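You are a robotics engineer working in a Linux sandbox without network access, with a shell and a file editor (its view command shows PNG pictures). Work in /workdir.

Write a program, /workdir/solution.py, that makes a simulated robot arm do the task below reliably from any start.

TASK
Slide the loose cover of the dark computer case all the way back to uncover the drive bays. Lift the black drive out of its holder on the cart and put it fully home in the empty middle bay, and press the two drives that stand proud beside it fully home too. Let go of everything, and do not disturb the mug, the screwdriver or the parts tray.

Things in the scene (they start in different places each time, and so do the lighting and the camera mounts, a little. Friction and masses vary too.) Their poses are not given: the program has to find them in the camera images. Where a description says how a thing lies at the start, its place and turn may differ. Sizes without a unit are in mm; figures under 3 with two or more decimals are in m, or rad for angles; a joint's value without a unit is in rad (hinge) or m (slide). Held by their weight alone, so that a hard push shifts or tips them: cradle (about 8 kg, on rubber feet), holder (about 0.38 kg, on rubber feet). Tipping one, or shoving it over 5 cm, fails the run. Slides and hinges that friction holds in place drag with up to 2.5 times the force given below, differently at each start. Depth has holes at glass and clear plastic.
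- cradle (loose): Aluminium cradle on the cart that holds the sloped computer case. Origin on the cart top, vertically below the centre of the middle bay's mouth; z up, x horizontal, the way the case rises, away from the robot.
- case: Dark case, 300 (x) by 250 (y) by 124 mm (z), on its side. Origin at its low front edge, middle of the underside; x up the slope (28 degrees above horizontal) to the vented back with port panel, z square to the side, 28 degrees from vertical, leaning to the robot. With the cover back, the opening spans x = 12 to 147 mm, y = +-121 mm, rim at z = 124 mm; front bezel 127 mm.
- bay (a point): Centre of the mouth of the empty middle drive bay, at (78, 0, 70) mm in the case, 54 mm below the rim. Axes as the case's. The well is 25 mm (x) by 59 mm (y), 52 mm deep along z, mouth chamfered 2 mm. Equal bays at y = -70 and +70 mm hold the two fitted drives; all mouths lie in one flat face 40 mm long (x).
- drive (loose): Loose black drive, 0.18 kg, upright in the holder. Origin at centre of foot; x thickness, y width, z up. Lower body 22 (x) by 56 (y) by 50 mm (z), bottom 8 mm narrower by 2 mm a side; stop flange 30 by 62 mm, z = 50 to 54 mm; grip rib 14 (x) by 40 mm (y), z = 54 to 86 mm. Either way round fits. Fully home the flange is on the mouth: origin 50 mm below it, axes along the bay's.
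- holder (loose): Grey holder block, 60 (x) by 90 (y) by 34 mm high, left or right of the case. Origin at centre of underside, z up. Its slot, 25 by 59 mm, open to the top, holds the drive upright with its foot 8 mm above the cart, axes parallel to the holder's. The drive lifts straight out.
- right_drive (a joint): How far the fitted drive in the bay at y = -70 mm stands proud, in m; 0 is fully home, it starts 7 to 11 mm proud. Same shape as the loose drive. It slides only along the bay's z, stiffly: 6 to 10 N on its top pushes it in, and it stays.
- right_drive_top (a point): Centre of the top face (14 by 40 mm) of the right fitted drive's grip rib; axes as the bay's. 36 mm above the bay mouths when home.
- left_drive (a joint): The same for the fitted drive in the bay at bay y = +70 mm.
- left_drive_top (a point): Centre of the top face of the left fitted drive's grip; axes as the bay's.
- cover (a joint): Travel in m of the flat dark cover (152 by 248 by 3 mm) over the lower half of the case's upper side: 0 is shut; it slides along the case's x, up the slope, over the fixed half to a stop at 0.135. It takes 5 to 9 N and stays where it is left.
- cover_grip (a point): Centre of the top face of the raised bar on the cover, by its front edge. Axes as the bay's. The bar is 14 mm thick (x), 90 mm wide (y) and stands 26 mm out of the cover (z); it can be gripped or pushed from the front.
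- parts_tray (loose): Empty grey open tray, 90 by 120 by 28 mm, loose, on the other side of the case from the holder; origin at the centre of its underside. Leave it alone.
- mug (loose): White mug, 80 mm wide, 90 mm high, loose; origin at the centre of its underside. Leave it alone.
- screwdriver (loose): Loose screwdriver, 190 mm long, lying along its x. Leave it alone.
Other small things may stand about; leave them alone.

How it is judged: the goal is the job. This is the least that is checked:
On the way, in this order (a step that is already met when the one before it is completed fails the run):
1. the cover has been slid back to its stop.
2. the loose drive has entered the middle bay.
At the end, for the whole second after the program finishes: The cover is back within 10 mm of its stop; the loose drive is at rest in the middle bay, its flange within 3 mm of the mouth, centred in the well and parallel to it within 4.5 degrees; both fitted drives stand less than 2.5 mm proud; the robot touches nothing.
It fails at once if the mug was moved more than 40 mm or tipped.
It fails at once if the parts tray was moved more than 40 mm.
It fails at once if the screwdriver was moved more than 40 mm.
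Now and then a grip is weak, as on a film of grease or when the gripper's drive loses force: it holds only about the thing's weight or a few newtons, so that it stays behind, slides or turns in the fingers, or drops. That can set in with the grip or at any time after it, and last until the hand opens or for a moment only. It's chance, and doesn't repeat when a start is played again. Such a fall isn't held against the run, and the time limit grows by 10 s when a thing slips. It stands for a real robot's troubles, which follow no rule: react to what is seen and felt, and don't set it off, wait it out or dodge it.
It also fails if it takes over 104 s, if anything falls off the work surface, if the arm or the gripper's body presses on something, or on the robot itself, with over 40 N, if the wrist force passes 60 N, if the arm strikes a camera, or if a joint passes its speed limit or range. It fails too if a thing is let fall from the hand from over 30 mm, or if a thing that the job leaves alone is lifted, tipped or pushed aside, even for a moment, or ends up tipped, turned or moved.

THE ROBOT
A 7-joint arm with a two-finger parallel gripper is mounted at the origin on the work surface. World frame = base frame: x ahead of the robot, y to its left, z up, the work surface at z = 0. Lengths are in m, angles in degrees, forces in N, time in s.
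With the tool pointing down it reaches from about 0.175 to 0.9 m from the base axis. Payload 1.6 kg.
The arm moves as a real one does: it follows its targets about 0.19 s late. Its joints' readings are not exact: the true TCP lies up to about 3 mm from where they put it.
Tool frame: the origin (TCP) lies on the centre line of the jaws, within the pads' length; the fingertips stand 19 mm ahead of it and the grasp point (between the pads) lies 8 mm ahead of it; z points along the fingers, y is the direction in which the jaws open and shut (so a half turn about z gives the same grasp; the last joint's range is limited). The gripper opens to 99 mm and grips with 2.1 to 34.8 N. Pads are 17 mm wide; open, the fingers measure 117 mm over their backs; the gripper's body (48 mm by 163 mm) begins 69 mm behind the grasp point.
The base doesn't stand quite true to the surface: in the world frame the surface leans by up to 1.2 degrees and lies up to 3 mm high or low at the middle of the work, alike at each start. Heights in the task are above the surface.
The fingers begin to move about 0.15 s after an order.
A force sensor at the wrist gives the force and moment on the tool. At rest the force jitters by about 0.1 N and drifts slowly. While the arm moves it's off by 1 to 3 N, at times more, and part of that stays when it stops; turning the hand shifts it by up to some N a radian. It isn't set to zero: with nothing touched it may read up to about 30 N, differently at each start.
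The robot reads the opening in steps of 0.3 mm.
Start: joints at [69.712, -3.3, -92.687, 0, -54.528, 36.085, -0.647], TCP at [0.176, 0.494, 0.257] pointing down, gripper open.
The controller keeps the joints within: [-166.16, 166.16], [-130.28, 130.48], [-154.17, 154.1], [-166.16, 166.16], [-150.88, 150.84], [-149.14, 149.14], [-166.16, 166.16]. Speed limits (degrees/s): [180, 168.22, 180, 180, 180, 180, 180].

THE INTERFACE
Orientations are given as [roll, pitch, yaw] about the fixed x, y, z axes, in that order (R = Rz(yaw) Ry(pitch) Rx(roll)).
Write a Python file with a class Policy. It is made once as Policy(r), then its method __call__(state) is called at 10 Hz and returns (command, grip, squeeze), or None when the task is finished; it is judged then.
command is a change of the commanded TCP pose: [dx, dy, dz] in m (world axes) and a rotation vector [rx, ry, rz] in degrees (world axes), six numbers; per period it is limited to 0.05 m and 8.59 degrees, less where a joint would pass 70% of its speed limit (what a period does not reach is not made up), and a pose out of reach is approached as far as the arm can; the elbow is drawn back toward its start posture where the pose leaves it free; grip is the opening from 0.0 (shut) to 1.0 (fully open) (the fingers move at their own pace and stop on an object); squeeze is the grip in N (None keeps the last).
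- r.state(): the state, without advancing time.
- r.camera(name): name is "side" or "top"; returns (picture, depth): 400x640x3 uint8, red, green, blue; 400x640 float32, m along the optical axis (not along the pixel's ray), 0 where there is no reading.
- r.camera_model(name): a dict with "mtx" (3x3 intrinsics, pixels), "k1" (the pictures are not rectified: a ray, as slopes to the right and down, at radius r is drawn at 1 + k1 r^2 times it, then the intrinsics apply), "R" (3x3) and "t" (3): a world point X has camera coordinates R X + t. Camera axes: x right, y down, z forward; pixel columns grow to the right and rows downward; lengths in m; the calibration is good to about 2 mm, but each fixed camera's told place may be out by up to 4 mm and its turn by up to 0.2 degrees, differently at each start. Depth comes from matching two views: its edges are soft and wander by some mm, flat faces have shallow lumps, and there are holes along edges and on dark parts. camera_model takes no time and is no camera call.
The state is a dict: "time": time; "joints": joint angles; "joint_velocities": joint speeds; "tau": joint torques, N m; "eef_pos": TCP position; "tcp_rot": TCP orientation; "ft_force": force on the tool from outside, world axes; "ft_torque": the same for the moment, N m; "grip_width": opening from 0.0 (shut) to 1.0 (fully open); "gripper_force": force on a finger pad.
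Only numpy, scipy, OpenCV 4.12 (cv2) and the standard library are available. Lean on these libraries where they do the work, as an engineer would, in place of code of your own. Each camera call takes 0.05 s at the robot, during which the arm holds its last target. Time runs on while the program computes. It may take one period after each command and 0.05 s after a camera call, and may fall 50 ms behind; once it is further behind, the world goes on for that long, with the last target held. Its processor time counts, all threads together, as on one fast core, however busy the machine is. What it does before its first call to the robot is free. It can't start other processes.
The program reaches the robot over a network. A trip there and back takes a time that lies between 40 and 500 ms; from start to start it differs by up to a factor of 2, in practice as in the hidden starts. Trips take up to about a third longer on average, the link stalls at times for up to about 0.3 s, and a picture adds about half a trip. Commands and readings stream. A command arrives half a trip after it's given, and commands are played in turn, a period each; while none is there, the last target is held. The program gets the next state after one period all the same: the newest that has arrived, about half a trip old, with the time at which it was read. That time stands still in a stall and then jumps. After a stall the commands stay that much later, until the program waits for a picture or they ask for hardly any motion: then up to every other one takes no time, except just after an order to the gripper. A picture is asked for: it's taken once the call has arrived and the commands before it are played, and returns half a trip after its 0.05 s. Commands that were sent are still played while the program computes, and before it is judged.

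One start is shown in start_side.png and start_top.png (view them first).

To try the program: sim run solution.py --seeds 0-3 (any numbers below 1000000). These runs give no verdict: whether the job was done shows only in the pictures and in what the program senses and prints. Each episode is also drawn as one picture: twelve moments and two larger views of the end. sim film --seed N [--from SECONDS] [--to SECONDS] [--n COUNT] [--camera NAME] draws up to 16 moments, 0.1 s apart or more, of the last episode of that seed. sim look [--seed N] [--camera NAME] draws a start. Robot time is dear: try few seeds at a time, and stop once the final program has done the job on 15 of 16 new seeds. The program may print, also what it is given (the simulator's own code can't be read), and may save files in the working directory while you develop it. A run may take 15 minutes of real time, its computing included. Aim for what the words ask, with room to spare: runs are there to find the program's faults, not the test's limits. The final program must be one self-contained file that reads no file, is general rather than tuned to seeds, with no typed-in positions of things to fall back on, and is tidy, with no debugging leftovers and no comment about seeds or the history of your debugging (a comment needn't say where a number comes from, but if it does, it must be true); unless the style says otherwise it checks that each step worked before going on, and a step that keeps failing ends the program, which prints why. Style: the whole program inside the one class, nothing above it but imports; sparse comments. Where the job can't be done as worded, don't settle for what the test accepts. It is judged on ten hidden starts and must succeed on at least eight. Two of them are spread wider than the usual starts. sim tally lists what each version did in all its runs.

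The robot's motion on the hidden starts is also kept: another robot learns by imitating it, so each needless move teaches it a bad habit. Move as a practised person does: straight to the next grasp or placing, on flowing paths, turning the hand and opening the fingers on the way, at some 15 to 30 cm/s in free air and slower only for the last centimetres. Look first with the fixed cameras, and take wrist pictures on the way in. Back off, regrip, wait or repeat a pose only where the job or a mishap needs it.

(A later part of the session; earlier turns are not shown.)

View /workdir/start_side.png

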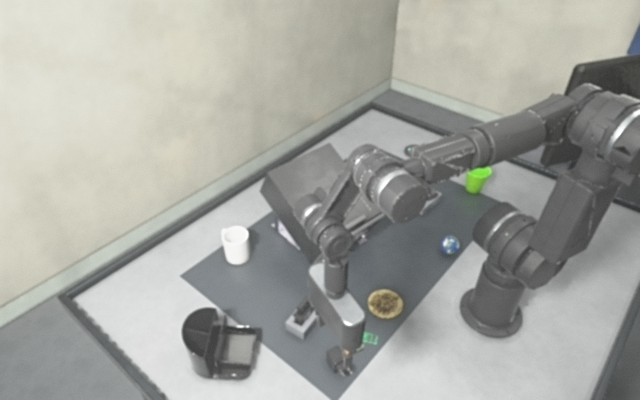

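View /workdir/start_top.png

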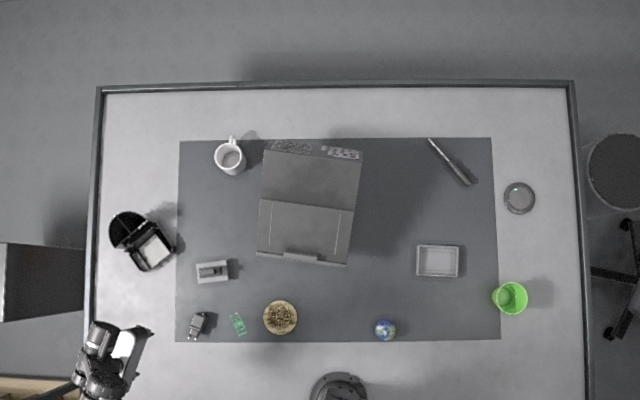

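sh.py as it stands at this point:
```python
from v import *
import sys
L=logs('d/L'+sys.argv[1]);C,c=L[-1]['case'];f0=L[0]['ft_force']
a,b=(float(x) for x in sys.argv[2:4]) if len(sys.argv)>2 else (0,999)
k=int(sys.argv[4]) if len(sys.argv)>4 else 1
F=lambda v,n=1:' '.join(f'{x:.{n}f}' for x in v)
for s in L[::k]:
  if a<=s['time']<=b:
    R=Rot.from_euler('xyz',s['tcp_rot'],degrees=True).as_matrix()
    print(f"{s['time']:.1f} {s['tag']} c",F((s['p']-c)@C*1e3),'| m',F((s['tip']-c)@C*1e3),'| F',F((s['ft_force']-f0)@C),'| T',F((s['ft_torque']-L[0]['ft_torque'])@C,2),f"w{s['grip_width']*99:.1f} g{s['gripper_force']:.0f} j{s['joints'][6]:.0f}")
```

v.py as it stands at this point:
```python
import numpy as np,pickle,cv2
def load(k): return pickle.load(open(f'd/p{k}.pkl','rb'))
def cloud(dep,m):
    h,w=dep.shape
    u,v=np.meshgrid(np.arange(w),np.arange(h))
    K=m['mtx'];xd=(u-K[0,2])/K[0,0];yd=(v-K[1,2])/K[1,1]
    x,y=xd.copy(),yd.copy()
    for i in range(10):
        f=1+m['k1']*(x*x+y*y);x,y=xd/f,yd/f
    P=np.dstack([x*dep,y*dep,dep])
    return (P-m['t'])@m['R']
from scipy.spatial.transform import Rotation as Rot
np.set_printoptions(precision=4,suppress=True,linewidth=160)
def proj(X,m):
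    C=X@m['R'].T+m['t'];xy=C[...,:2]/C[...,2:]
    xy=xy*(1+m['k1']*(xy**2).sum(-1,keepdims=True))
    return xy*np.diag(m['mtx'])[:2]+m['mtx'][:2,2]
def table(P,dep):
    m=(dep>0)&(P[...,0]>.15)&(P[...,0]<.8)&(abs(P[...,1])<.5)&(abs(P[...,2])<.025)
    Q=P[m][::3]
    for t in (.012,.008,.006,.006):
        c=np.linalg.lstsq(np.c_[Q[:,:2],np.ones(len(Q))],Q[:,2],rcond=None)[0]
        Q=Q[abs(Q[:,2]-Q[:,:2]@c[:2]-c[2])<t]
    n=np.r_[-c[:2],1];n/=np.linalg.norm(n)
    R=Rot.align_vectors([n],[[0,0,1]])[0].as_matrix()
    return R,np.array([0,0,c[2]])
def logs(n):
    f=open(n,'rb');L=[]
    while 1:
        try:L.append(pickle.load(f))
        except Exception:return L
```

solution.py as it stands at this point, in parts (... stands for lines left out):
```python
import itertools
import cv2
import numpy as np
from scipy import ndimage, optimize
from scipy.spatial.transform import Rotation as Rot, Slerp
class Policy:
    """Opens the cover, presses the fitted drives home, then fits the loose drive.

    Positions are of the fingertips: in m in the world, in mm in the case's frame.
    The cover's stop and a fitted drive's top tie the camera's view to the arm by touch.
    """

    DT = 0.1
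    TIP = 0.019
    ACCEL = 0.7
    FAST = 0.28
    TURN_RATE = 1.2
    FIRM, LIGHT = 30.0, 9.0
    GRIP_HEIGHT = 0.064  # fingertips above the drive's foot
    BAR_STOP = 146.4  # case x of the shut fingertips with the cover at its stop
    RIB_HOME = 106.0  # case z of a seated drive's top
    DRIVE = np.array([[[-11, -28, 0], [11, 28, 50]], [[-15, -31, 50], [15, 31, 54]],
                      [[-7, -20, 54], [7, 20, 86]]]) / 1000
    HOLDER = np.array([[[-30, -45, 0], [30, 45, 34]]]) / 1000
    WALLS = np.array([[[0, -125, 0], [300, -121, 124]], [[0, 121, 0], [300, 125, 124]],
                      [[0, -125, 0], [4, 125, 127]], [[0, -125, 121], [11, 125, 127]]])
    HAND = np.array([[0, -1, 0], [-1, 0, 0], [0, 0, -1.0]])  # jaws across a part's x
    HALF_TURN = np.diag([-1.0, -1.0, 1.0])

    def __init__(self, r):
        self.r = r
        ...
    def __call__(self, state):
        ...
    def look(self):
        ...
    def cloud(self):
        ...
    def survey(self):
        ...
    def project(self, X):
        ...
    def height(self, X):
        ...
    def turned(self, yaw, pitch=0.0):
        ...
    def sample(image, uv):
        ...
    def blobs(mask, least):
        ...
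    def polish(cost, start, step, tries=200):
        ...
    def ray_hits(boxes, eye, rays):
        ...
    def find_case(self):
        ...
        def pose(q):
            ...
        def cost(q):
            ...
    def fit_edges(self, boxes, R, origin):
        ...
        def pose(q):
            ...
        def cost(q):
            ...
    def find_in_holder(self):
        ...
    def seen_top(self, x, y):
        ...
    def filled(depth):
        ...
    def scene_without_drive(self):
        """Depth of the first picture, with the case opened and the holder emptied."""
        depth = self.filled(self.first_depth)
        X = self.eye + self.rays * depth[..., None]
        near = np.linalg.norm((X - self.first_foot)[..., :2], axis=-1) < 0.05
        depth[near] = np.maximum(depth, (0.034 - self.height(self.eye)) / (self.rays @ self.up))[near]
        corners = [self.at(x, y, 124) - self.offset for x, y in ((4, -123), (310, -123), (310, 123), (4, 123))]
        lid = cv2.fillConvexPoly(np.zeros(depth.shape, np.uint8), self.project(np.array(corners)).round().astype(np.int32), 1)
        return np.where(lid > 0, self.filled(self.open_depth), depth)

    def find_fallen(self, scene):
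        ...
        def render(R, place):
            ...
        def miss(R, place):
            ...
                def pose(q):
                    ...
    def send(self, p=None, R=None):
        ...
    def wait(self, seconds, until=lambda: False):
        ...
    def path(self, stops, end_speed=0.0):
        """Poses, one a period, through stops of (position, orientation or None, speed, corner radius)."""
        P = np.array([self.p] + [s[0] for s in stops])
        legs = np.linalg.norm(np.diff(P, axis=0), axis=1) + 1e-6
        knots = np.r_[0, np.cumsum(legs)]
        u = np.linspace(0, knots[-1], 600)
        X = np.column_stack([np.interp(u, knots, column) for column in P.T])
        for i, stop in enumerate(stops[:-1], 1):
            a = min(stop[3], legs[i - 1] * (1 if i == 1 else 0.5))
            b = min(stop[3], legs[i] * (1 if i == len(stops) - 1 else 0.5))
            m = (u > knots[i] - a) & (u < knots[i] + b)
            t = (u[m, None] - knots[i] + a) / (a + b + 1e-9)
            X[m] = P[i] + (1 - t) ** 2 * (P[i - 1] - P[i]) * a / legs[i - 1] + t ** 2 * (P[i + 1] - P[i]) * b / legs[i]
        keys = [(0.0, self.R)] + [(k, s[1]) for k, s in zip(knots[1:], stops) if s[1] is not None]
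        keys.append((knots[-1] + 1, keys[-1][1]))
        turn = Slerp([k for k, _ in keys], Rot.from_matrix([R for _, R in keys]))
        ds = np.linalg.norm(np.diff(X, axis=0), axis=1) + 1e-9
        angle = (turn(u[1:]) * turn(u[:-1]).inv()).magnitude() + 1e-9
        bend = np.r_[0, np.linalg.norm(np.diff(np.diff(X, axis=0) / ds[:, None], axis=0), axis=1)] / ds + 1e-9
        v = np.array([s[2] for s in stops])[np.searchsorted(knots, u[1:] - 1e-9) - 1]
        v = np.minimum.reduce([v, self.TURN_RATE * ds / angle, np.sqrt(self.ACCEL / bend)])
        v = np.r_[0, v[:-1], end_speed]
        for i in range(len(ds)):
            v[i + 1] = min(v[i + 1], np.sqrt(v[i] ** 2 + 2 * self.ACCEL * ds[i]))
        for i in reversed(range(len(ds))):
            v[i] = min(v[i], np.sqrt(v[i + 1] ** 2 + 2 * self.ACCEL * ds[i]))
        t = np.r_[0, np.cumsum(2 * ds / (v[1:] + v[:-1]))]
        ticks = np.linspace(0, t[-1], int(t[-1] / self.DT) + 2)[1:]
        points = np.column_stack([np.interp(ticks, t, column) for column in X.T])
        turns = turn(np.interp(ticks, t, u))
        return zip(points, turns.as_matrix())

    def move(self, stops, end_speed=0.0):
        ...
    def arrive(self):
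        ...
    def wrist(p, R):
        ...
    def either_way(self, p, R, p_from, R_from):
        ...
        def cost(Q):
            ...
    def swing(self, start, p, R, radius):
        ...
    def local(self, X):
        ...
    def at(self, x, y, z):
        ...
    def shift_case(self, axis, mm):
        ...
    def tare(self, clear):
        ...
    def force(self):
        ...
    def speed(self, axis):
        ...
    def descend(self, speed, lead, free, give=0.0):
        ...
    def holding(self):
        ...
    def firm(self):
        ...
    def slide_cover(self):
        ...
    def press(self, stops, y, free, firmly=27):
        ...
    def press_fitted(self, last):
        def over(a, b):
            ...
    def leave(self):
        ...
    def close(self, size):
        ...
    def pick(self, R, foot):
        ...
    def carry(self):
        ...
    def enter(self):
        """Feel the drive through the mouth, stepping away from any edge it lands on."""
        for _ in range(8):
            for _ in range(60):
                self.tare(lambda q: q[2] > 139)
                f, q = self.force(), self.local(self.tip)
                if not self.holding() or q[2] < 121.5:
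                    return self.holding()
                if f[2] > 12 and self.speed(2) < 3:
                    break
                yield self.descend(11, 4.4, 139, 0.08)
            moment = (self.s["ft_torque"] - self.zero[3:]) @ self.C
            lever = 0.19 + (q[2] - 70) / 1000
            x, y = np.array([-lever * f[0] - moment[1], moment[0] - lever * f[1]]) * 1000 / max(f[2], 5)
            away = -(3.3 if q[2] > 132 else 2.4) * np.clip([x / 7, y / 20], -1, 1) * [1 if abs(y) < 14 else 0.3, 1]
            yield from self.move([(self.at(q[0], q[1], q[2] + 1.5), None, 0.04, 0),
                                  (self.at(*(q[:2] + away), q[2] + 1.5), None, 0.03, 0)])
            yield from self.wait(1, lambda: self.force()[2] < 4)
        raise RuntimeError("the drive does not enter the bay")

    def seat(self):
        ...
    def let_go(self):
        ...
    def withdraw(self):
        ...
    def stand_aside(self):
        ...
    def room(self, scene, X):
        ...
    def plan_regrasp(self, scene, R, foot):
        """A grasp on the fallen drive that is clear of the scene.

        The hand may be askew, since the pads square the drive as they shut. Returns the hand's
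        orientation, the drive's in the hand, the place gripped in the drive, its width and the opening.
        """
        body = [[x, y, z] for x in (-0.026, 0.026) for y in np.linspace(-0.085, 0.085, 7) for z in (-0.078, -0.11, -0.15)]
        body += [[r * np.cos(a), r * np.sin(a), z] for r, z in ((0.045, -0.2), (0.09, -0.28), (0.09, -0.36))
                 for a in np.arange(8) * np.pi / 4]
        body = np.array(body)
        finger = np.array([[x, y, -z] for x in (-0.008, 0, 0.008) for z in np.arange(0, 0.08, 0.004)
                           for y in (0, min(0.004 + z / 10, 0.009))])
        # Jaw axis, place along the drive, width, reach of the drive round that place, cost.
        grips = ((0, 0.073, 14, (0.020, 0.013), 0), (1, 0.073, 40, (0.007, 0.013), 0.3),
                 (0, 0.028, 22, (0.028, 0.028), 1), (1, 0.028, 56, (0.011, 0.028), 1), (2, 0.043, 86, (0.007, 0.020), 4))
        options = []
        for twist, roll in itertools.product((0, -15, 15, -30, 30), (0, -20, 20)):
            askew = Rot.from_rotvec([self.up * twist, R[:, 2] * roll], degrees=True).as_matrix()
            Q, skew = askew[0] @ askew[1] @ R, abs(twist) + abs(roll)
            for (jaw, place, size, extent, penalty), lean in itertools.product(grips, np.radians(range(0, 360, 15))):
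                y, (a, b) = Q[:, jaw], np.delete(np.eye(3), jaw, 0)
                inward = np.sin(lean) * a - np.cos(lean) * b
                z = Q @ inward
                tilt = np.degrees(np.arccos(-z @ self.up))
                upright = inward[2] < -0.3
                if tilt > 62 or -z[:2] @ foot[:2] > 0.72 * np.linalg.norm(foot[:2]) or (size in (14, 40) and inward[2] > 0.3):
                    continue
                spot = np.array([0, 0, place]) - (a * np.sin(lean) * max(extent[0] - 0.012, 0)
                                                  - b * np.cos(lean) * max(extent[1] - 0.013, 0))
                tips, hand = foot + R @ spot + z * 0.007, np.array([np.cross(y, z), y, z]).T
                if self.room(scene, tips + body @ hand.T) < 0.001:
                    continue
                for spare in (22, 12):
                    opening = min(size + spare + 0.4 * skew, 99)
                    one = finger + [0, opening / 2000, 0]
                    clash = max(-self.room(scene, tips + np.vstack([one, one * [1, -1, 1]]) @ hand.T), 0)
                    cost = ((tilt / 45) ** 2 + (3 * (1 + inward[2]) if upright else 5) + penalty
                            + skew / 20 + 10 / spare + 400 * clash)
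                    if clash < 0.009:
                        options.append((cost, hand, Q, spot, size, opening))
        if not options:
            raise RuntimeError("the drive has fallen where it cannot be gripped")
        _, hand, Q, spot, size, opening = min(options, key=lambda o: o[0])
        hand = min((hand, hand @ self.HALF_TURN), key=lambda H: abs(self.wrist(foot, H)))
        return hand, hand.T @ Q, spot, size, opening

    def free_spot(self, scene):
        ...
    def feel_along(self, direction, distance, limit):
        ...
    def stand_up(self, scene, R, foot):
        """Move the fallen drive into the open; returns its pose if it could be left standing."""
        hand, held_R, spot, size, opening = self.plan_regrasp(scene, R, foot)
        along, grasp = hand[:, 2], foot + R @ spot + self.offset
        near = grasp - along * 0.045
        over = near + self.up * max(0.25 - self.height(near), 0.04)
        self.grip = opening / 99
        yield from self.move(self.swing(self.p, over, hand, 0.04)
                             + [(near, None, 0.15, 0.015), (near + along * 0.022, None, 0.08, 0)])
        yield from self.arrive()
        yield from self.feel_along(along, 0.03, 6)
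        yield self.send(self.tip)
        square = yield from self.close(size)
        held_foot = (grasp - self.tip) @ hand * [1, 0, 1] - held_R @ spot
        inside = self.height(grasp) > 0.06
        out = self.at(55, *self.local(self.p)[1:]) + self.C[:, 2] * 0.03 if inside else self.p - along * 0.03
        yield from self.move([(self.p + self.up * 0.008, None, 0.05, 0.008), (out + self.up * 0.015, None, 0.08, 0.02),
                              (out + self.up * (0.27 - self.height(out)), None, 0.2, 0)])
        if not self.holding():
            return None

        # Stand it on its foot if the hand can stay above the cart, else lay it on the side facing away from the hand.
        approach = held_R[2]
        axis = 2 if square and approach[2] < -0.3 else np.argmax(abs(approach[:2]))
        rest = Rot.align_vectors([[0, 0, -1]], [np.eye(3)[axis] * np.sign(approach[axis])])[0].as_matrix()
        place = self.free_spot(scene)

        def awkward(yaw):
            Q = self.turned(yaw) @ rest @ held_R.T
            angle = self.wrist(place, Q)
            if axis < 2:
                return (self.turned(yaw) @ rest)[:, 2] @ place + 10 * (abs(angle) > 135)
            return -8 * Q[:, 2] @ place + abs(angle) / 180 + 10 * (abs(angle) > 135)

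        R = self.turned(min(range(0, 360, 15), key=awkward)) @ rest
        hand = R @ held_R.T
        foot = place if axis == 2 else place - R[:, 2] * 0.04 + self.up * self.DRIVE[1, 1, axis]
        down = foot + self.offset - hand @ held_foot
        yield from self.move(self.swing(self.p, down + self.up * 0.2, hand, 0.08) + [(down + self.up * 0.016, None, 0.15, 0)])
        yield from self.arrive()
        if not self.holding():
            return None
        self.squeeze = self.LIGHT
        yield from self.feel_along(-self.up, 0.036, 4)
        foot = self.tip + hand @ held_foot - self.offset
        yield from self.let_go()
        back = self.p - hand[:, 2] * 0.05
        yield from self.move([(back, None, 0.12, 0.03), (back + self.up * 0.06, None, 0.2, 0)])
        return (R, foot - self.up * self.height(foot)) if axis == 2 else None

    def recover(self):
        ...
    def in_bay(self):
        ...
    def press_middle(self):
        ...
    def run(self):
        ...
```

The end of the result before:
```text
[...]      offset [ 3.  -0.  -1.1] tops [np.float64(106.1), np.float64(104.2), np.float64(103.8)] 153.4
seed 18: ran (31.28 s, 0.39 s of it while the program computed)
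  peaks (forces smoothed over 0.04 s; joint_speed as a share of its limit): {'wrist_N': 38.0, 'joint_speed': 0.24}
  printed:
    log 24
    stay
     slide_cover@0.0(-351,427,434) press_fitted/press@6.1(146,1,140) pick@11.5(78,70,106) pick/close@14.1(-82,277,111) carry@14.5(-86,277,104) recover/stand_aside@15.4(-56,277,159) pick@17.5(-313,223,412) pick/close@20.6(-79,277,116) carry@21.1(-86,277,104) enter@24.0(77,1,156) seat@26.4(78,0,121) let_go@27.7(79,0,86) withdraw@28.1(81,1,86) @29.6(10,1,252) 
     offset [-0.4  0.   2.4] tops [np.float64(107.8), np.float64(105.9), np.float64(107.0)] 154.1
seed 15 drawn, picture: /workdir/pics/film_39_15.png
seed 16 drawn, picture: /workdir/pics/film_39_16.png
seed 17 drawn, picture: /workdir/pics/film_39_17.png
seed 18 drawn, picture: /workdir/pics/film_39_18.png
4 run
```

```bash
cd /workdir; python3 sh.py 23 18.2 26.6 | cut -c1-140 | awk '$2~/move/ || $15>3'
```

```text
18.5 enter/move c 78.2 0.2 133.3 | m 78.6 0.5 135.7 | F -3.0 0.2 14.6 | T 0.02 0.94 0.02 w13.7 g30 j-88
18.6 enter/move c 78.5 0.4 136.3 | m 78.8 0.5 135.6 | F -4.6 0.0 22.5 | T -0.01 1.29 0.02 w13.7 g30 j-88
18.7 enter/move c 78.3 0.5 137.2 | m 79.0 0.5 135.6 | F -5.3 -0.1 26.4 | T -0.08 1.43 0.04 w13.7 g30 j-88
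18.8 enter/move c 76.6 0.7 137.2 | m 79.1 0.5 135.5 | F -6.3 -0.1 29.6 | T -0.09 1.69 0.04 w13.7 g30 j-88
19.8 enter/move c 76.8 0.7 133.1 | m 77.2 0.7 135.1 | F -3.8 -2.9 20.8 | T -0.21 1.24 0.06 w13.7 g30 j-88
19.9 enter/move c 77.1 0.7 136.3 | m 77.4 0.5 135.0 | F -4.4 -3.7 24.8 | T -0.32 1.40 0.08 w13.7 g30 j-88
20.0 enter/move c 77.2 -0.7 136.6 | m 77.6 0.4 134.8 | F -4.2 -4.5 27.9 | T -0.50 1.38 0.06 w13.7 g30 j-88
20.1 enter/move c 77.3 -2.6 136.6 | m 77.8 0.3 134.7 | F -5.2 -5.0 28.8 | T -0.58 1.60 0.05 w13.7 g30 j-88
21.8 enter/move c 77.4 -2.4 125.4 | m 77.6 -2.1 127.7 | F -4.5 1.5 13.9 | T 0.13 1.23 -0.02 w13.7 g30 j-88
21.9 enter/move c 77.6 -2.1 128.4 | m 77.7 -2.0 127.6 | F -6.2 1.8 21.8 | T 0.16 1.57 -0.01 w13.7 g30 j-88
22.0 enter/move c 77.4 -1.6 129.2 | m 77.8 -2.0 127.6 | F -7.8 1.6 30.1 | T 0.16 1.95 -0.01 w13.7 g30 j-88
22.1 enter/move c 76.9 -0.1 129.2 | m 77.9 -2.0 127.5 | F -8.5 1.5 31.0 | T 0.15 2.10 -0.01 w13.7 g30 j-88
23.1 enter/move c 76.9 -1.0 125.3 | m 77.6 -0.6 127.6 | F -6.3 -5.3 25.5 | T -1.23 1.62 -0.02 w13.7 g30 j-88
23.2 enter/move c 77.5 -0.7 128.4 | m 77.7 -0.6 127.5 | F -7.2 -5.5 30.9 | T -1.26 1.81 -0.05 w13.7 g30 j-88
23.3 enter/move c 77.0 -0.7 129.1 | m 77.8 -0.7 127.5 | F -8.4 -4.7 35.9 | T -1.10 2.04 -0.09 w13.7 g30 j-88
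23.4 enter/move c 75.2 -1.0 129.1 | m 77.8 -0.7 127.5 | F -8.6 -4.2 36.2 | T -1.04 2.05 -0.10 w13.7 g30 j-88
24.5 enter/move c 75.3 -2.3 124.9 | m 75.7 -1.5 127.1 | F -3.3 -4.5 17.8 | T -0.78 0.99 -0.14 w13.7 g30 j-88
24.6 enter/move c 75.6 -1.6 127.9 | m 75.8 -1.7 126.9 | F -4.3 -4.8 23.8 | T -0.65 1.30 -0.14 w13.7 g30 j-88
24.7 enter/move c 75.6 -2.0 128.6 | m 75.9 -2.0 126.7 | F -5.2 -4.9 28.7 | T -0.59 1.49 -0.12 w13.7 g30 j-88
24.8 enter/move c 75.3 -3.6 128.6 | m 75.9 -2.1 126.6 | F -5.7 -4.9 29.9 | T -0.50 1.60 -0.09 w13.7 g30 j-88
```

```bash
cd /workdir; python3 - <<'E'
s=open('solution.py').read()
def rep(a,b):
    global s
    assert a in s,a
    s=s.replace(a,b)
rep('''            moment = (self.s''','''            # The moment at the wrist tells which side of the drive has landed.
            moment = (self.s''')
rep("[1 if abs(y) < 14 else 0.3, 1]","[1 if abs(y) < 14 else 0.4, 1]")
rep('''            yield from self.move([(self.at(q[0], q[1], q[2] + 1.5), None, 0.04, 0),
                                  (self.at(*(q[:2] + away), q[2] + 1.5), None, 0.03, 0)])
''','''            aim = self.local(self.p)[:2]
            yield from self.move([(self.at(*aim, q[2] + 1.5), None, 0.04, 0),
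                                  (self.at(*(aim + away), q[2] + 1.5), None, 0.03, 0)])
''')
rep('''        lid = cv2.fillConvexPoly(np.zeros(depth.shape, np.uint8), self.project(np.array(corners)).round().astype(np.int32), 1)
''','''        outline = self.project(np.array(corners)).round().astype(np.int32)
        lid = cv2.fillConvexPoly(np.zeros(depth.shape, np.uint8), outline, 1)
''')
rep('''        body = [[x, y, z] for x in (-0.026, 0.026) for y in np.linspace(-0.085, 0.085, 7) for z in (-0.078, -0.11, -0.15)]
''','''        body = list(itertools.product((-0.026, 0.026), np.linspace(-0.085, 0.085, 7), (-0.078, -0.11, -0.15)))
''')
rep('''                 (0, 0.028, 22, (0.028, 0.028), 1), (1, 0.028, 56, (0.011, 0.028), 1), (2, 0.043, 86, (0.007, 0.020), 4))''','''                 (0, 0.028, 22, (0.028, 0.028), 1), (1, 0.028, 56, (0.011, 0.028), 1),
                 (2, 0.043, 86, (0.007, 0.020), 4))''')
rep('''                if tilt > 62 or -z[:2] @ foot[:2] > 0.72 * np.linalg.norm(foot[:2]) or (size in (14, 40) and inward[2] > 0.3):
''','''                through_flange = place > 0.054 and inward[2] > 0.3
                if tilt > 62 or through_flange or -z[:2] @ foot[:2] > 0.72 * np.linalg.norm(foot[:2]):
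''')
rep('''        yield from self.move(self.swing(self.p, down + self.up * 0.2, hand, 0.08) + [(down + self.up * 0.016, None, 0.15, 0)])
''','''        yield from self.move(self.swing(self.p, down + self.up * 0.2, hand, 0.08)
                             + [(down + self.up * 0.016, None, 0.15, 0)])
''')
rep("    WALLS = np.array","    # Side walls, front wall and bezel, in the case's frame.\n    WALLS = np.array")
open('solution.py','w').write(s)
E
awk 'length>121{print FILENAME": "FNR}' solution.py; wc -l solution.py; sed -n '/# ---- the job/,/def stand_aside/p;/def recover/,$p' solution.py; sim run solution.py --seeds 100-103
```

```text
770 solution.py
    # ---- the job

    def slide_cover(self):
        self.grip = 0.0
        front = self.at(-55, 25 * np.sign(self.local(self.p)[1]), 155)
        yield from self.move(self.swing(self.p, front, self.T, 0.09)
                             + [(self.at(-2, 0, 139), None, 0.2, 0.01), (self.at(28, 0, 139), None, 0.06, 0)], 0.06)
        speed, drags = 60.0, []
        for _ in range(90):
            self.tare(lambda q: q[0] < 0)
            f, x, aim = self.force(), self.local(self.tip)[0], self.local(self.p)[0]
            if 45 < x < 128:
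                drags.append(-f[0])
            drag = np.median(drags) if drags else 5.0
            if x > self.BAR_STOP - 16 and self.speed(0) < 3 and -f[0] > drag + 3.5:
                self.shift_case(0, x - self.BAR_STOP)
                return
            if -f[0] > 42 or x > self.BAR_STOP + 16:
                break
            # The wrist gives about 1.4 N/mm, so the target runs ahead of the cover.
            left = self.BAR_STOP - 5 + drag / 1.4 - aim
            speed = min(speed + 50, 130, max(15, 4 * left))
            yield self.send(self.p + self.C @ [speed * self.DT, 0, np.clip(0.015 * f[2], -0.3, 0.3)] / 1000)
        raise RuntimeError("the cover did not come to its stop")

    def press(self, stops, y, free, firmly=27):
        """Push the drive at y down with the shut fingers; returns the case z at which it stopped."""
        yield from self.move(stops + [(self.at(78, y, max(122, free + 6)), None, 0.15, 0),
                                      (self.at(78, y, free), None, 0.04, 0)], 0.01)
        lead = 3.6
        for _ in range(80):
            self.tare(lambda q: q[2] > max(124, free + 4) and q[0] < 130)
            z, still = self.local(self.tip)[2], self.speed(2) < 2.5
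            if still and self.force()[2] > firmly:
                return z
            if z < self.RIB_HOME - 13:
                break
            lead += 0.1 * (still and lead < 5 and self.force()[2] > 5)
            yield self.descend(9, lead, free)
        raise RuntimeError("a drive could not be pressed home")

    def press_fitted(self, last):
        def over(a, b):
            return [(self.at(78, a, 134), None, 0.15, 0.015), (self.at(78, b, 136), None, 0.25, 0.015)]

        first = -last
        back = [(self.at(128, 0, 140), None, 0.2, 0.012), (self.at(78, first, 140), None, 0.2, 0.018)]
        z = yield from self.press(back, first, self.RIB_HOME + 5)
        self.shift_case(2, z - self.RIB_HOME)
        z = yield from self.press(over(first, last), last, self.RIB_HOME + 1.5)
        # Both tops must end at one height; the higher one is pressed again, harder.
        if z > self.RIB_HOME + 2:
            z = yield from self.press([], last, z - 1, 34)
        elif z < self.RIB_HOME - 2:
            self.shift_case(2, z - self.RIB_HOME)
            z = yield from self.press(over(last, first), first, self.RIB_HOME + 1.5, 34)
        if abs(z - self.RIB_HOME) > 2.4:
            raise RuntimeError("the fitted drives do not end at the same height")

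    def leave(self):
        """A stop from which the hand can travel: out of the case, or up from the cart."""
        x, y, z = self.local(self.p)
        if -20 < x < 170 and abs(y) < 140 and z < 160:
            return self.at(x, y, 165), self.R, 0.2, 0.04
        return self.p + self.up * max(0.2 - self.height(self.p), 0.02), None, 0.25, 0.05

    def close(self, size):
        """Shut the fingers, once more if the grip feels weak; true if they hold something of that size."""
        for again in (False, True):
            if again:
                yield from self.let_go()
            self.grip, self.squeeze = 0.0, self.FIRM
            yield from self.wait(1.5, lambda: self.width < size + 1 or self.firm())
            if (yield from self.wait(0.4, self.firm)) or not self.holding():
                break
        return size - 4 < self.width < size + 7

    def pick(self, R, foot):
        """Grip the upright drive by its rib."""
        foot = foot + self.offset
        grasp = foot + self.up * self.GRIP_HEIGHT
        hand = self.either_way(grasp, R @ self.HAND, self.p, self.R)
        stops = []
        if np.linalg.norm(np.cross(self.p - grasp, self.up)) > 0.03:
            out = self.leave()
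            stops = [out] + self.swing(out[0], foot + self.up * 0.2, hand, 0.09)
        if stops or (self.p - grasp) @ self.up > 0.04:
            stops.append((grasp + self.up * 0.033, hand, 0.2, 0))
        for p, Q in self.path(stops + [(grasp, hand, 0.07, 0)]):
            if self.local(p)[2] > 140 or abs(self.local(p)[1]) > 140 or self.local(p)[0] < -20:
                self.grip = 0.45
            yield self.send(p, Q)
        yield self.send()
        self.grip = 0.0
        if self.open_depth is None:
            yield self.send()
            self.look()
            self.open_depth = self.depth
        return (yield from self.close(14))

    def carry(self):
        """Take the drive to just above the bay; stops early if it leaves the fingers."""
        start = self.p
        self.T = self.either_way(self.at(78, 0, 0), self.T, start, self.R)
        top = start + self.up * (0.26 - self.height(start))
        stops = [(start + self.up * 0.03, None, 0.1, 0), (start + self.up * 0.06, self.R, 0.25, 0),
                 (top, None, self.FAST, 0.11)]
        x, y, _ = self.local(top)
        if x > 60:
            stops.append((self.at(70, 0.8 * y, 225), None, self.FAST, 0.05))
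        stops += [(self.at(78, 0, 220), self.T, self.FAST, 0.05), (self.at(78, 0, 156), None, 0.15, 0),
                  (self.at(78, 0, 139), None, 0.05, 0)]
        weakened = False
        for p, R in self.path(stops, 0.01):
            if not self.holding():
                return False
            # After a slip the drive may hang low: a lighter grip lets it give way if it lands early.
            if weakened and self.firm():
                self.squeeze = 1.5 * self.LIGHT
            weakened |= not self.firm()
            yield self.send(p, R)
        return True

    def enter(self):
        """Feel the drive through the mouth, stepping away from any edge it lands on."""
        for _ in range(8):
            for _ in range(60):
                self.tare(lambda q: q[2] > 139)
                f, q = self.force(), self.local(self.tip)
                if not self.holding() or q[2] < 121.5:
                    return self.holding()
                if f[2] > 12 and self.speed(2) < 3:
                    break
                yield self.descend(11, 4.4, 139, 0.08)
            # The moment at the wrist tells which side of the drive has landed.
            moment = (self.s["ft_torque"] - self.zero[3:]) @ self.C
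            lever = 0.19 + (q[2] - 70) / 1000
            x, y = np.array([-lever * f[0] - moment[1], moment[0] - lever * f[1]]) * 1000 / max(f[2], 5)
            away = -(3.3 if q[2] > 132 else 2.4) * np.clip([x / 7, y / 20], -1, 1) * [1 if abs(y) < 14 else 0.4, 1]
            aim = self.local(self.p)[:2]
            yield from self.move([(self.at(*aim, q[2] + 1.5), None, 0.04, 0),
                                  (self.at(*(aim + away), q[2] + 1.5), None, 0.03, 0)])
            yield from self.wait(1, lambda: self.force()[2] < 4)
        raise RuntimeError("the drive does not enter the bay")

    def seat(self):
        """Run the drive down the well; true if its flange was felt to land where it should."""
        self.squeeze = self.LIGHT
        home = 20 + 1000 * self.GRIP_HEIGHT
        speed = 10
        for _ in range(50):
            z = self.local(self.tip)[2]
            if not self.holding() or z < home - 7:
                break
            if self.force()[2] > 7 and (z < home + 4 or self.speed(2) < 2):
                return z < home + 5
            speed = min(speed + 20, np.clip(5 * (self.local(self.p)[2] - home - 2), 9, 60))
            yield self.descend(speed, 3, home + 2, 0.05)
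        return False

    def let_go(self):
        width = self.width
        self.grip = min((width + 22) / 99, 1.0)
        yield self.send(self.tip)
        if not (yield from self.wait(2, lambda: self.width > width + 8)):
            raise RuntimeError("the fingers do not open")

    def withdraw(self):
        x, y, _ = self.local(self.p)
        yield from self.move([(self.at(x, y, 190), None, 0.2, 0.06), (self.at(0, 0, 255), None, 0.25, 0)])
        yield from self.wait(0.2)
        self.look()

    def stand_aside(self):
    def recover(self):
        """Find the drive after losing it; returns a pose at which it stands upright, or None if it is in the bay."""
        for _ in range(3):
            yield from self.stand_aside()
            if self.in_bay():
                return None
            pose = self.find_in_holder()
            if pose:
                return pose
            scene = self.scene_without_drive()
            pose = self.find_fallen(scene)
            if pose is None:
                continue
            R, foot = pose
            if R[:, 2] @ self.up > 0.96 and self.height(foot) < 0.015:
                return self.turned(np.degrees(np.arctan2(R[1, 0], R[0, 0]))), foot - self.up * self.height(foot)
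            pose = yield from self.stand_up(scene, R, foot)
            if pose:
                return pose
        raise RuntimeError("the dropped drive could not be found and picked up")

    def in_bay(self):
        """Whether the last picture shows a rib over the middle bay and nothing lying in front of it."""
        return self.seen_top(78, 0) > self.RIB_HOME - 6 and not self.seen_top(40, 0) > 80

    def press_middle(self):
        self.grip, self.squeeze = 0.0, self.FIRM
        top = self.seen_top(78, 0)
        stops = self.swing(self.p, self.at(70, 0, 200), self.T, 0.04)
        z = yield from self.press(stops, 0, top + 5, 15)
        if abs(z - self.RIB_HOME) > 2.5:
            raise RuntimeError("the loose drive does not go home")
        yield from self.withdraw()

    def run(self):
        self.p, self.R = self.tip, self.turn
        for _ in range(3):
            self.survey()
            case, drive = self.find_case(), self.find_in_holder()
            if case and drive:
                break
        else:
            raise RuntimeError("the case or the drive is not to be seen")
        self.C, self.case = case
        self.first_depth, self.first_foot, self.open_depth = self.depth, drive[1], None
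        self.T = self.C @ self.HAND
        at_holder = self.either_way(drive[1], drive[0] @ self.HAND, self.case, self.T)
        self.T = self.either_way(self.case, self.T, drive[1], at_holder)

        yield from self.slide_cover()
        yield from self.press_fitted(70 * np.sign(self.local(drive[1])[1]))
        for _ in range(4):
            gripped = yield from self.pick(*drive)
            grasp = self.p
            if gripped and (yield from self.carry()):
                seated = (yield from self.enter()) and (yield from self.seat())
                if self.holding():
                    yield from self.let_go()
                yield from self.withdraw()
                if seated and not abs(self.seen_top(78, 0) - self.RIB_HOME) > 5:
                    return
                if self.in_bay():
                    return (yield from self.press_middle())
            elif gripped and np.linalg.norm(self.tip - grasp) < 0.045 and self.height(drive[1]) > 0.004:
                continue  # its foot never left the holder's slot
            elif not gripped and self.holding():
                yield from self.let_go()
            drive = yield from self.recover()
            if drive is None:
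                return (yield from self.press_middle())
        raise RuntimeError("the drive keeps slipping from the fingers")
seed 100: ran (25.05 s, 0.26 s of it while the program computed)
  peaks (forces smoothed over 0.04 s; joint_speed as a share of its limit): {'wrist_N': 38.16, 'joint_speed': 0.26}
seed 101: ran (25.57 s, 0.25 s of it while the program computed)
  peaks (forces smoothed over 0.04 s; joint_speed as a share of its limit): {'wrist_N': 39.66, 'joint_speed': 0.31}
seed 102: ran (25.42 s, 0.23 s of it while the program computed)
  peaks (forces smoothed over 0.04 s; joint_speed as a share of its limit): {'wrist_N': 43.45, 'joint_speed': 0.57}
seed 103: ran (30.04 s, 0.25 s of it while the program computed)
  peaks (forces smoothed over 0.04 s; joint_speed as a share of its limit): {'wrist_N': 42.78, 'joint_speed': 0.61}
seed 100 drawn, picture: /workdir/pics/film_43_100.png
seed 101 drawn, picture: /workdir/pics/film_43_101.png
seed 102 drawn, picture: /workdir/pics/film_43_102.png
seed 103 drawn, picture: /workdir/pics/film_43_103.png
4 run
```

```bash
cd /workdir; grep -n "    def " solution.py | awk '{print $3}' | cut -d'(' -f1 | sort | uniq -d; cat > ends.py <<'E'
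import cv2,numpy as np,sys,glob,os
I=[]
for s in sys.argv[1:]:
    a=cv2.imread(max(glob.glob(f'pics/film_*_{s}.png'),key=os.path.getmtime))
    b=cv2.convertScaleAbs(cv2.resize(a[795:1055,120:540],None,fx=1.9,fy=1.9,interpolation=cv2.INTER_CUBIC),alpha=1.5,beta=-10)
    cv2.putText(b,s,(5,25),0,.9,(0,0,255),2);I.append(b)
cv2.imwrite('a.png',np.vstack([np.hstack(I[i:i+2]) for i in range(0,len(I),2)]))
E
python3 ends.py 100 101 102 103; sim film --seed 103 --from 13 --to 25 --n 16 --camera side
```

View /workdir/a.png

```text
cost
pose
picture: /workdir/pics/part_1_103.png
```

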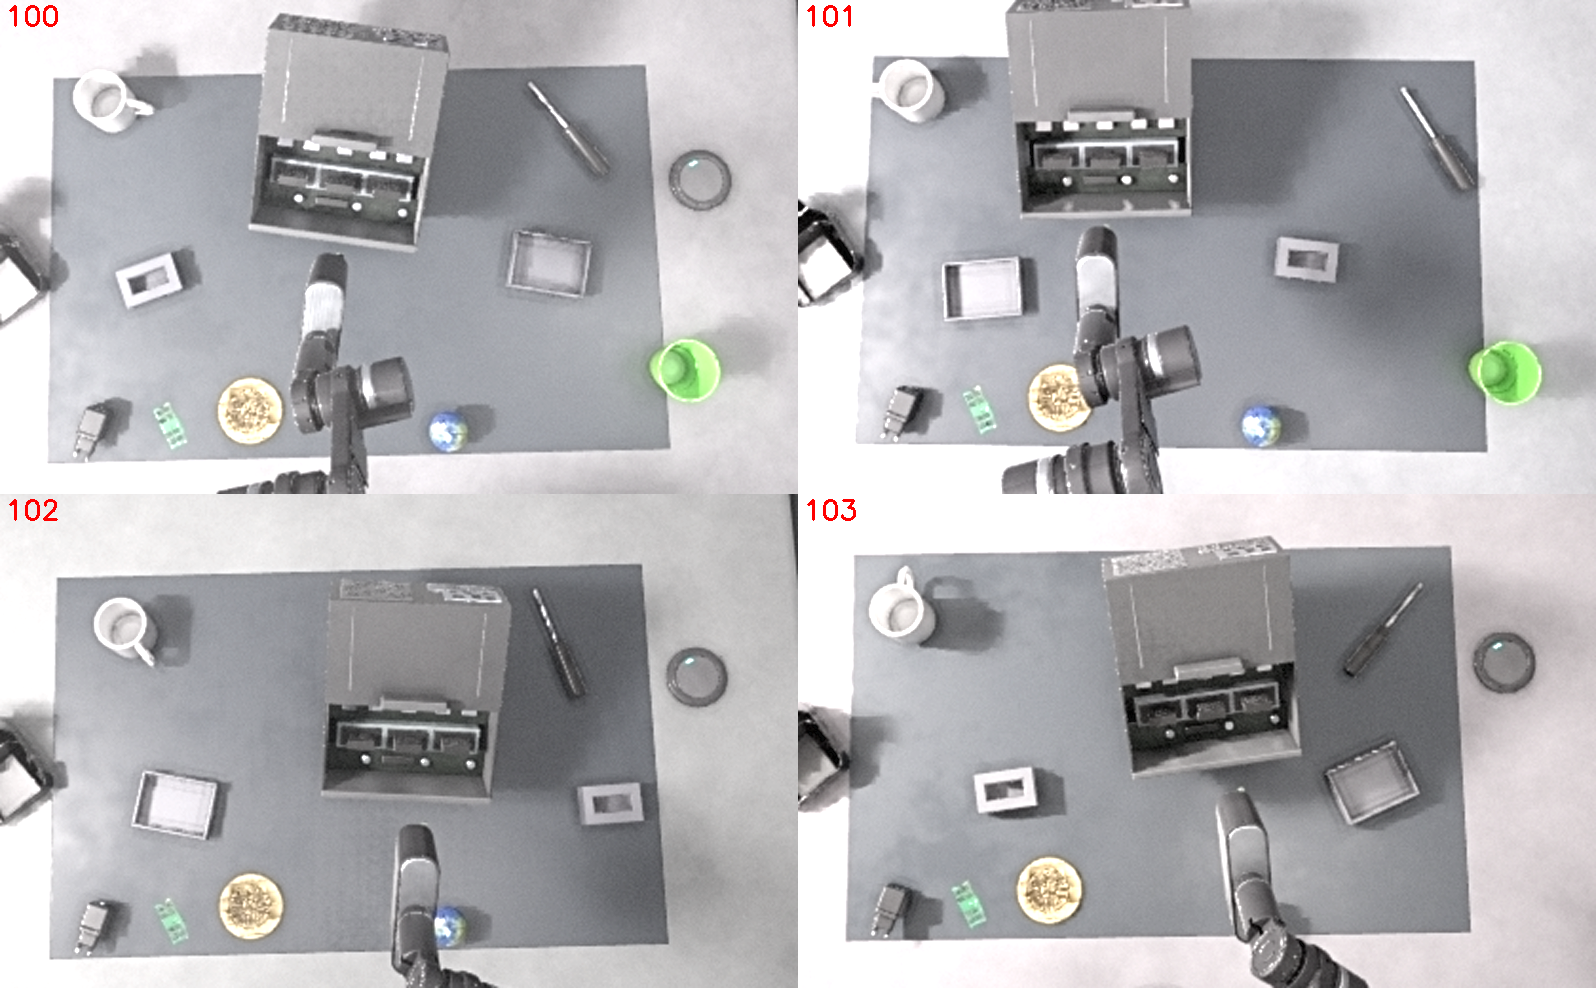

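```bash
cd /workdir; python3 - <<'E'
from v import *
for k in list(range(2,25)):
    L=logs(f'd/L{k}');L=[s for s in L if 'stand_u' not in s['tag']]
    V=np.array([s['joint_velocities'] for s in L]);J=np.array([s['joints'] for s in L])
    i,j=np.unravel_index(abs(V).argmax(),V.shape)
    print(k,L[0]['case'][1][:2].round(2),abs(V).max(0).round(),'peak j',j+1,L[i]['tag'],round(L[i]['time'],1),'J3min',J[:,2].min().round(),L[J[:,2].argmin()]['tag'],'J2',J[:,1].min().round(),'J7',abs(J[:,6]).max().round())
E
```

View /workdir/pics/part_1_103.png

```text
2 [0.57 0.08] [45. 36. 28. 22. 20. 30. 42.] peak j 1 carry 16.2 J3min -130.0 go J2 -40.0 J7 99.0
3 [0.56 0.13] [53. 41. 31. 22. 21. 25. 68.] peak j 7 go 2.3 J3min -132.0 go J2 -42.0 J7 117.0
4 [0.55 0.08] [52. 40. 31. 21. 22. 31. 60.] peak j 7 go 2.4 J3min -134.0 go J2 -45.0 J7 105.0
5 [ 0.52 -0.1 ] [69. 41. 40. 30. 24. 34. 74.] peak j 7 go 2.8 J3min -139.0 go J2 -52.0 J7 146.0
6 [ 0.48 -0.02] [75. 42. 32. 28. 27. 25. 83.] peak j 7 slide_c/move 2.9 J3min -142.0 slide_c/move J2 -56.0 J7 106.0
7 [ 0.49 -0.03] [76. 42. 30. 32. 26. 24. 85.] peak j 7 slide_c/move 3.0 J3min -141.0 slide_c/move J2 -55.0 J7 111.0
8 [0.58 0.12] [38. 39. 38. 20. 19. 32. 50.] peak j 7 slide_c/move 2.2 J3min -130.0 slide_c/move J2 -36.0 J7 95.0
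9 [ 0.48 -0.09] [49. 41. 34. 24. 26. 25. 51.] peak j 7 carry 18.7 J3min -142.0 slide_c/move J2 -58.0 J7 93.0
10 [ 0.58 -0.02] [60. 38. 28. 32. 24. 23. 78.] peak j 7 slide_c/move 2.8 J3min -143.0 pick J2 -42.0 J7 139.0
11 [ 0.5 -0.1] [43. 76. 64. 22. 25. 56. 55.] peak j 2 pick 37.3 J3min -151.0 pick J2 -62.0 J7 95.0
12 [ 0.46 -0.1 ] [90. 36. 31. 36. 22. 25. 94.] peak j 7 slide_c/move 2.9 J3min -143.0 slide_c/move J2 -62.0 J7 114.0
13 [ 0.46 -0.1 ] [90. 36. 32. 36. 22. 25. 94.] peak j 7 slide_c/move 2.8 J3min -143.0 slide_c/move J2 -62.0 J7 114.0
14 [0.51 0.05] [71. 42. 32. 33. 25. 24. 88.] peak j 7 slide_c/move 2.5 J3min -139.0 slide_c/move J2 -53.0 J7 111.0
15 [0.56 0.1 ] [53. 35. 27. 30. 19. 23. 53.] peak j 7 carry 42.8 J3min -138.0 pick J2 -43.0 J7 125.0
16 [0.57 0.08] [49. 29. 26. 20. 19. 23. 43.] peak j 1 recover/stand_a/move 18.8 J3min -130.0 slide_c/move J2 -41.0 J7 101.0
17 [0.57 0.08] [49. 29. 26. 20. 19. 23. 43.] peak j 1 recover/stand_a/move 18.7 J3min -130.0 slide_c/move J2 -42.0 J7 136.0
18 [ 0.46 -0.1 ] [90. 36. 32. 36. 23. 25. 94.] peak j 7 slide_c/move 2.8 J3min -143.0 slide_c/move J2 -62.0 J7 114.0
19 [0.57 0.08] [108.  56.  35.  67.  25.  24. 107.] peak j 1 pick 58.4 J3min -143.0 pick J2 -42.0 J7 130.0
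20 [ 0.46 -0.1 ] [90. 42. 33. 36. 28. 25. 94.] peak j 7 slide_c/move 2.8 J3min -143.0 slide_c/move J2 -62.0 J7 138.0
21 [0.59 0.03] [46. 38. 26. 19. 19. 25. 54.] peak j 7 carry 16.8 J3min -130.0 slide_c/move J2 -38.0 J7 137.0
22 [0.59 0.02] [49. 39. 27. 20. 20. 22. 58.] peak j 7 slide_c/move 2.7 J3min -131.0 slide_c/move J2 -37.0 J7 97.0
23 [ 0.59 -0.07] [50. 38. 26. 19. 19. 25. 56.] peak j 7 slide_c/move 3.0 J3min -132.0 slide_c/move J2 -38.0 J7 101.0
24 [ 0.62 -0.  ] [39. 37. 28. 18. 17. 28. 43.] peak j 7 slide_c/move 3.1 J3min -127.0 slide_c/move J2 -32.0 J7 89.0
```

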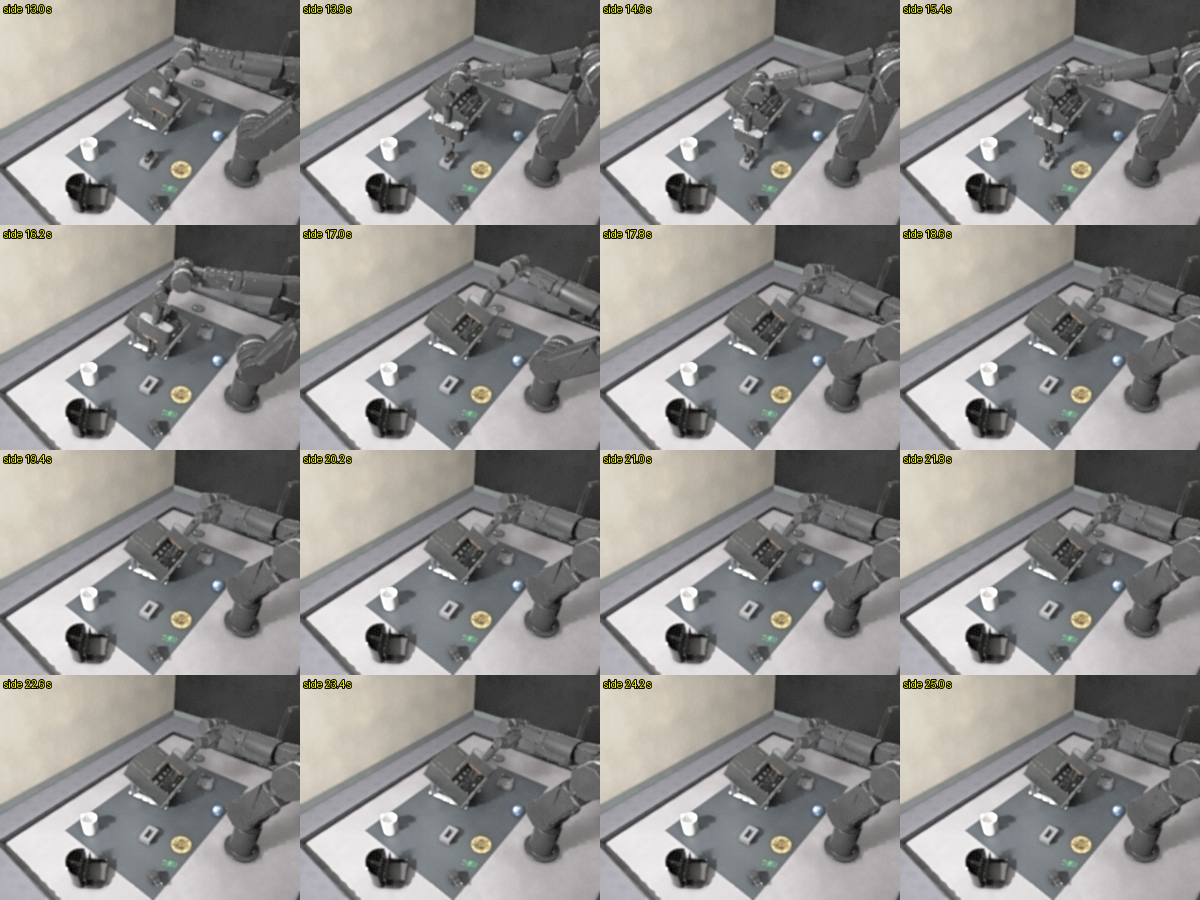

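```bash
cd /workdir; python3 - <<'E'
s=open('solution.py').read()
def rep(a,b):
    global s
    assert a in s,a
    s=s.replace(a,b)
rep('''        angle = (turn(u[1:]) * turn(u[:-1]).inv()).magnitude() + 1e-9
''','''        # The hand, the base joint and the last joint all stay under the turn rate.
        hands = turn(u)
        spin = (hands[1:] * hands[:-1].inv()).as_rotvec()
        wrists = X - hands.apply([0, 0, self.WRIST_BACK])
        slew = np.diff(np.unwrap(np.arctan2(wrists[:, 1], wrists[:, 0])))
        angle = np.maximum.reduce([np.linalg.norm(spin, axis=1), abs(slew), abs(slew - spin[:, 2])]) + 1e-9
''')
rep("    TIP = 0.019\n","    TIP = 0.019\n    WRIST_BACK = 0.35\n")
rep('''        turns = turn(np.interp(ticks, t, u))
        return zip(points, turns.as_matrix())
''','''        turns = turn(np.interp(ticks, t, u)).as_matrix()
        turns[:-1] = ndimage.uniform_filter1d(turns, 3, axis=0, mode="nearest")[:-1]
        return zip(points, Rot.from_matrix(turns).as_matrix())
''')
rep("self.at(-55, 25 * np.sign(self.local(self.p)[1]), 155)","self.at(-42, 20 * np.sign(self.local(self.p)[1]), 152)")
open('solution.py','w').write(s)
E
cat solution.py wrap.txt > exp.py; sim run exp.py --seeds 103; python3 sh.py 25 14.2 15.6;  python3 sh.py 25 18.2 27 | cut -c1-140 | awk '$2~/move/ || $15>2'
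```

```text
seed 103: ran (25.14 s, 0.07 s of it while the program computed)
  peaks (forces smoothed over 0.04 s; joint_speed as a share of its limit): {'wrist_N': 41.8, 'joint_speed': 0.47}
  printed:
    log 25
     slide_cover@0.0(-103,605,299) press_fitted/press@5.8(146,2,140) pick@11.3(78,70,106) pick/close@14.0(-8,325,74) carry@14.5(-13,325,65) enter@17.7(78,1,155) seat@20.3(78,0,121) let_go@21.6(79,0,86) withdraw@22.0(79,1,85) @23.4(13,-1,249) 
     offset [-1.6  0.   0.5] tops [np.float64(105.5), np.float64(107.3), np.float64(106.4)] 153.2
seed 103 drawn, picture: /workdir/pics/film_44_103.png
1 run
14.5 carry c -12.2 324.7 67.4 | m -12.9 325.2 65.1 | F 0.2 0.2 0.8 | T -0.10 0.01 0.06 w13.7 g30 j-67
14.6 carry c -8.0 324.7 75.4 | m -12.8 325.2 65.1 | F 0.6 -0.1 1.5 | T -0.12 0.06 0.09 w13.7 g30 j-67
14.7 carry c -3.4 324.7 84.0 | m -12.8 325.2 65.0 | F 0.8 0.0 2.6 | T -0.13 0.11 0.09 w13.7 g30 j-67
14.8 carry c 1.3 324.7 92.8 | m -12.9 325.1 65.3 | F -0.4 0.5 -1.4 | T -0.06 -0.03 0.06 w13.7 g30 j-67
14.9 carry c 8.2 324.7 105.7 | m -13.0 324.6 67.7 | F -0.9 -0.0 -2.6 | T -0.06 -0.22 0.10 w13.7 g30 j-67
15.0 carry c 18.2 324.7 124.6 | m -9.8 324.7 73.3 | F -0.4 -0.2 -2.1 | T -0.07 0.00 0.08 w13.7 g30 j-67
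15.1 carry c 30.8 324.7 148.3 | m -3.2 325.2 83.9 | F -0.6 0.4 -1.4 | T -0.07 -0.02 0.07 w13.7 g30 j-67
15.2 carry c 43.7 324.7 172.5 | m 1.7 325.3 92.9 | F -0.8 0.6 -1.2 | T -0.08 -0.01 0.06 w13.7 g30 j-67
15.3 carry c 56.1 323.1 196.0 | m 8.2 325.3 105.8 | F -1.2 0.2 -1.6 | T -0.06 -0.00 0.06 w13.7 g30 j-67
15.3 carry c 65.4 317.7 213.7 | m 15.2 325.1 118.5 | F -1.3 0.1 -2.1 | T -0.08 -0.01 0.07 w13.7 g30 j-67
15.5 carry c 70.6 309.2 223.9 | m 31.2 325.4 147.1 | F -0.2 0.8 -0.8 | T -0.07 0.02 0.06 w13.7 g30 j-66
15.6 carry c 72.4 298.2 227.8 | m 43.0 325.3 168.6 | F -1.5 1.2 -0.1 | T -0.07 0.03 0.06 w13.7 g30 j-66
22.0 withdra/move c 78.7 0.1 89.3 | m 79.2 0.7 85.2 | F -0.1 0.1 0.0 | T -0.09 0.11 0.06 w24.7 g0 j-124
22.1 withdra/move c 78.7 0.1 98.6 | m 79.4 1.1 85.8 | F -0.2 0.3 0.1 | T -0.08 0.11 0.07 w34.7 g0 j-124
22.2 withdra/move c 78.7 0.1 114.0 | m 79.2 1.1 86.0 | F -0.3 -0.0 0.2 | T -0.08 0.11 0.07 w35.7 g0 j-124
22.3 withdra/move c 78.6 0.1 132.8 | m 78.9 1.1 86.3 | F -0.2 0.1 0.2 | T -0.08 0.10 0.07 w36.0 g0 j-124
22.4 withdra/move c 77.1 0.1 151.5 | m 78.2 1.6 88.0 | F -0.4 0.4 -0.3 | T -0.08 0.12 0.07 w36.0 g0 j-124
22.5 withdra/move c 72.9 0.1 169.8 | m 77.5 1.6 94.6 | F -0.0 0.3 -0.3 | T -0.08 0.09 0.07 w36.0 g0 j-123
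22.6 withdra/move c 65.8 0.1 187.3 | m 78.0 1.2 105.6 | F 0.6 0.4 -0.8 | T -0.08 0.10 0.06 w36.0 g0 j-123
22.7 withdra/move c 53.9 0.0 206.2 | m 79.1 0.7 124.9 | F 0.1 0.2 -0.4 | T -0.07 0.08 0.07 w36.0 g0 j-123
22.8 withdra/move c 37.9 0.0 223.4 | m 78.7 0.4 141.5 | F 0.0 0.4 -0.7 | T -0.09 0.09 0.07 w36.0 g0 j-123
22.9 withdra/move c 21.5 0.0 237.3 | m 76.1 -0.1 158.3 | F 0.0 0.3 0.2 | T -0.09 0.10 0.07 w36.0 g0 j-124
23.0 withdra/move c 9.5 0.0 247.1 | m 71.5 -0.4 175.1 | F 0.1 -0.2 0.6 | T -0.09 0.09 0.06 w36.0 g0 j-124
23.1 withdra/move c 2.4 0.0 253.0 | m 60.1 -0.7 198.2 | F 0.4 0.8 -0.3 | T -0.06 0.08 0.07 w36.0 g0 j-126
23.2 withdra/move c -0.0 0.0 255.0 | m 47.8 -0.9 214.4 | F 0.2 0.4 0.0 | T -0.10 0.09 0.08 w36.0 g0 j-127
```

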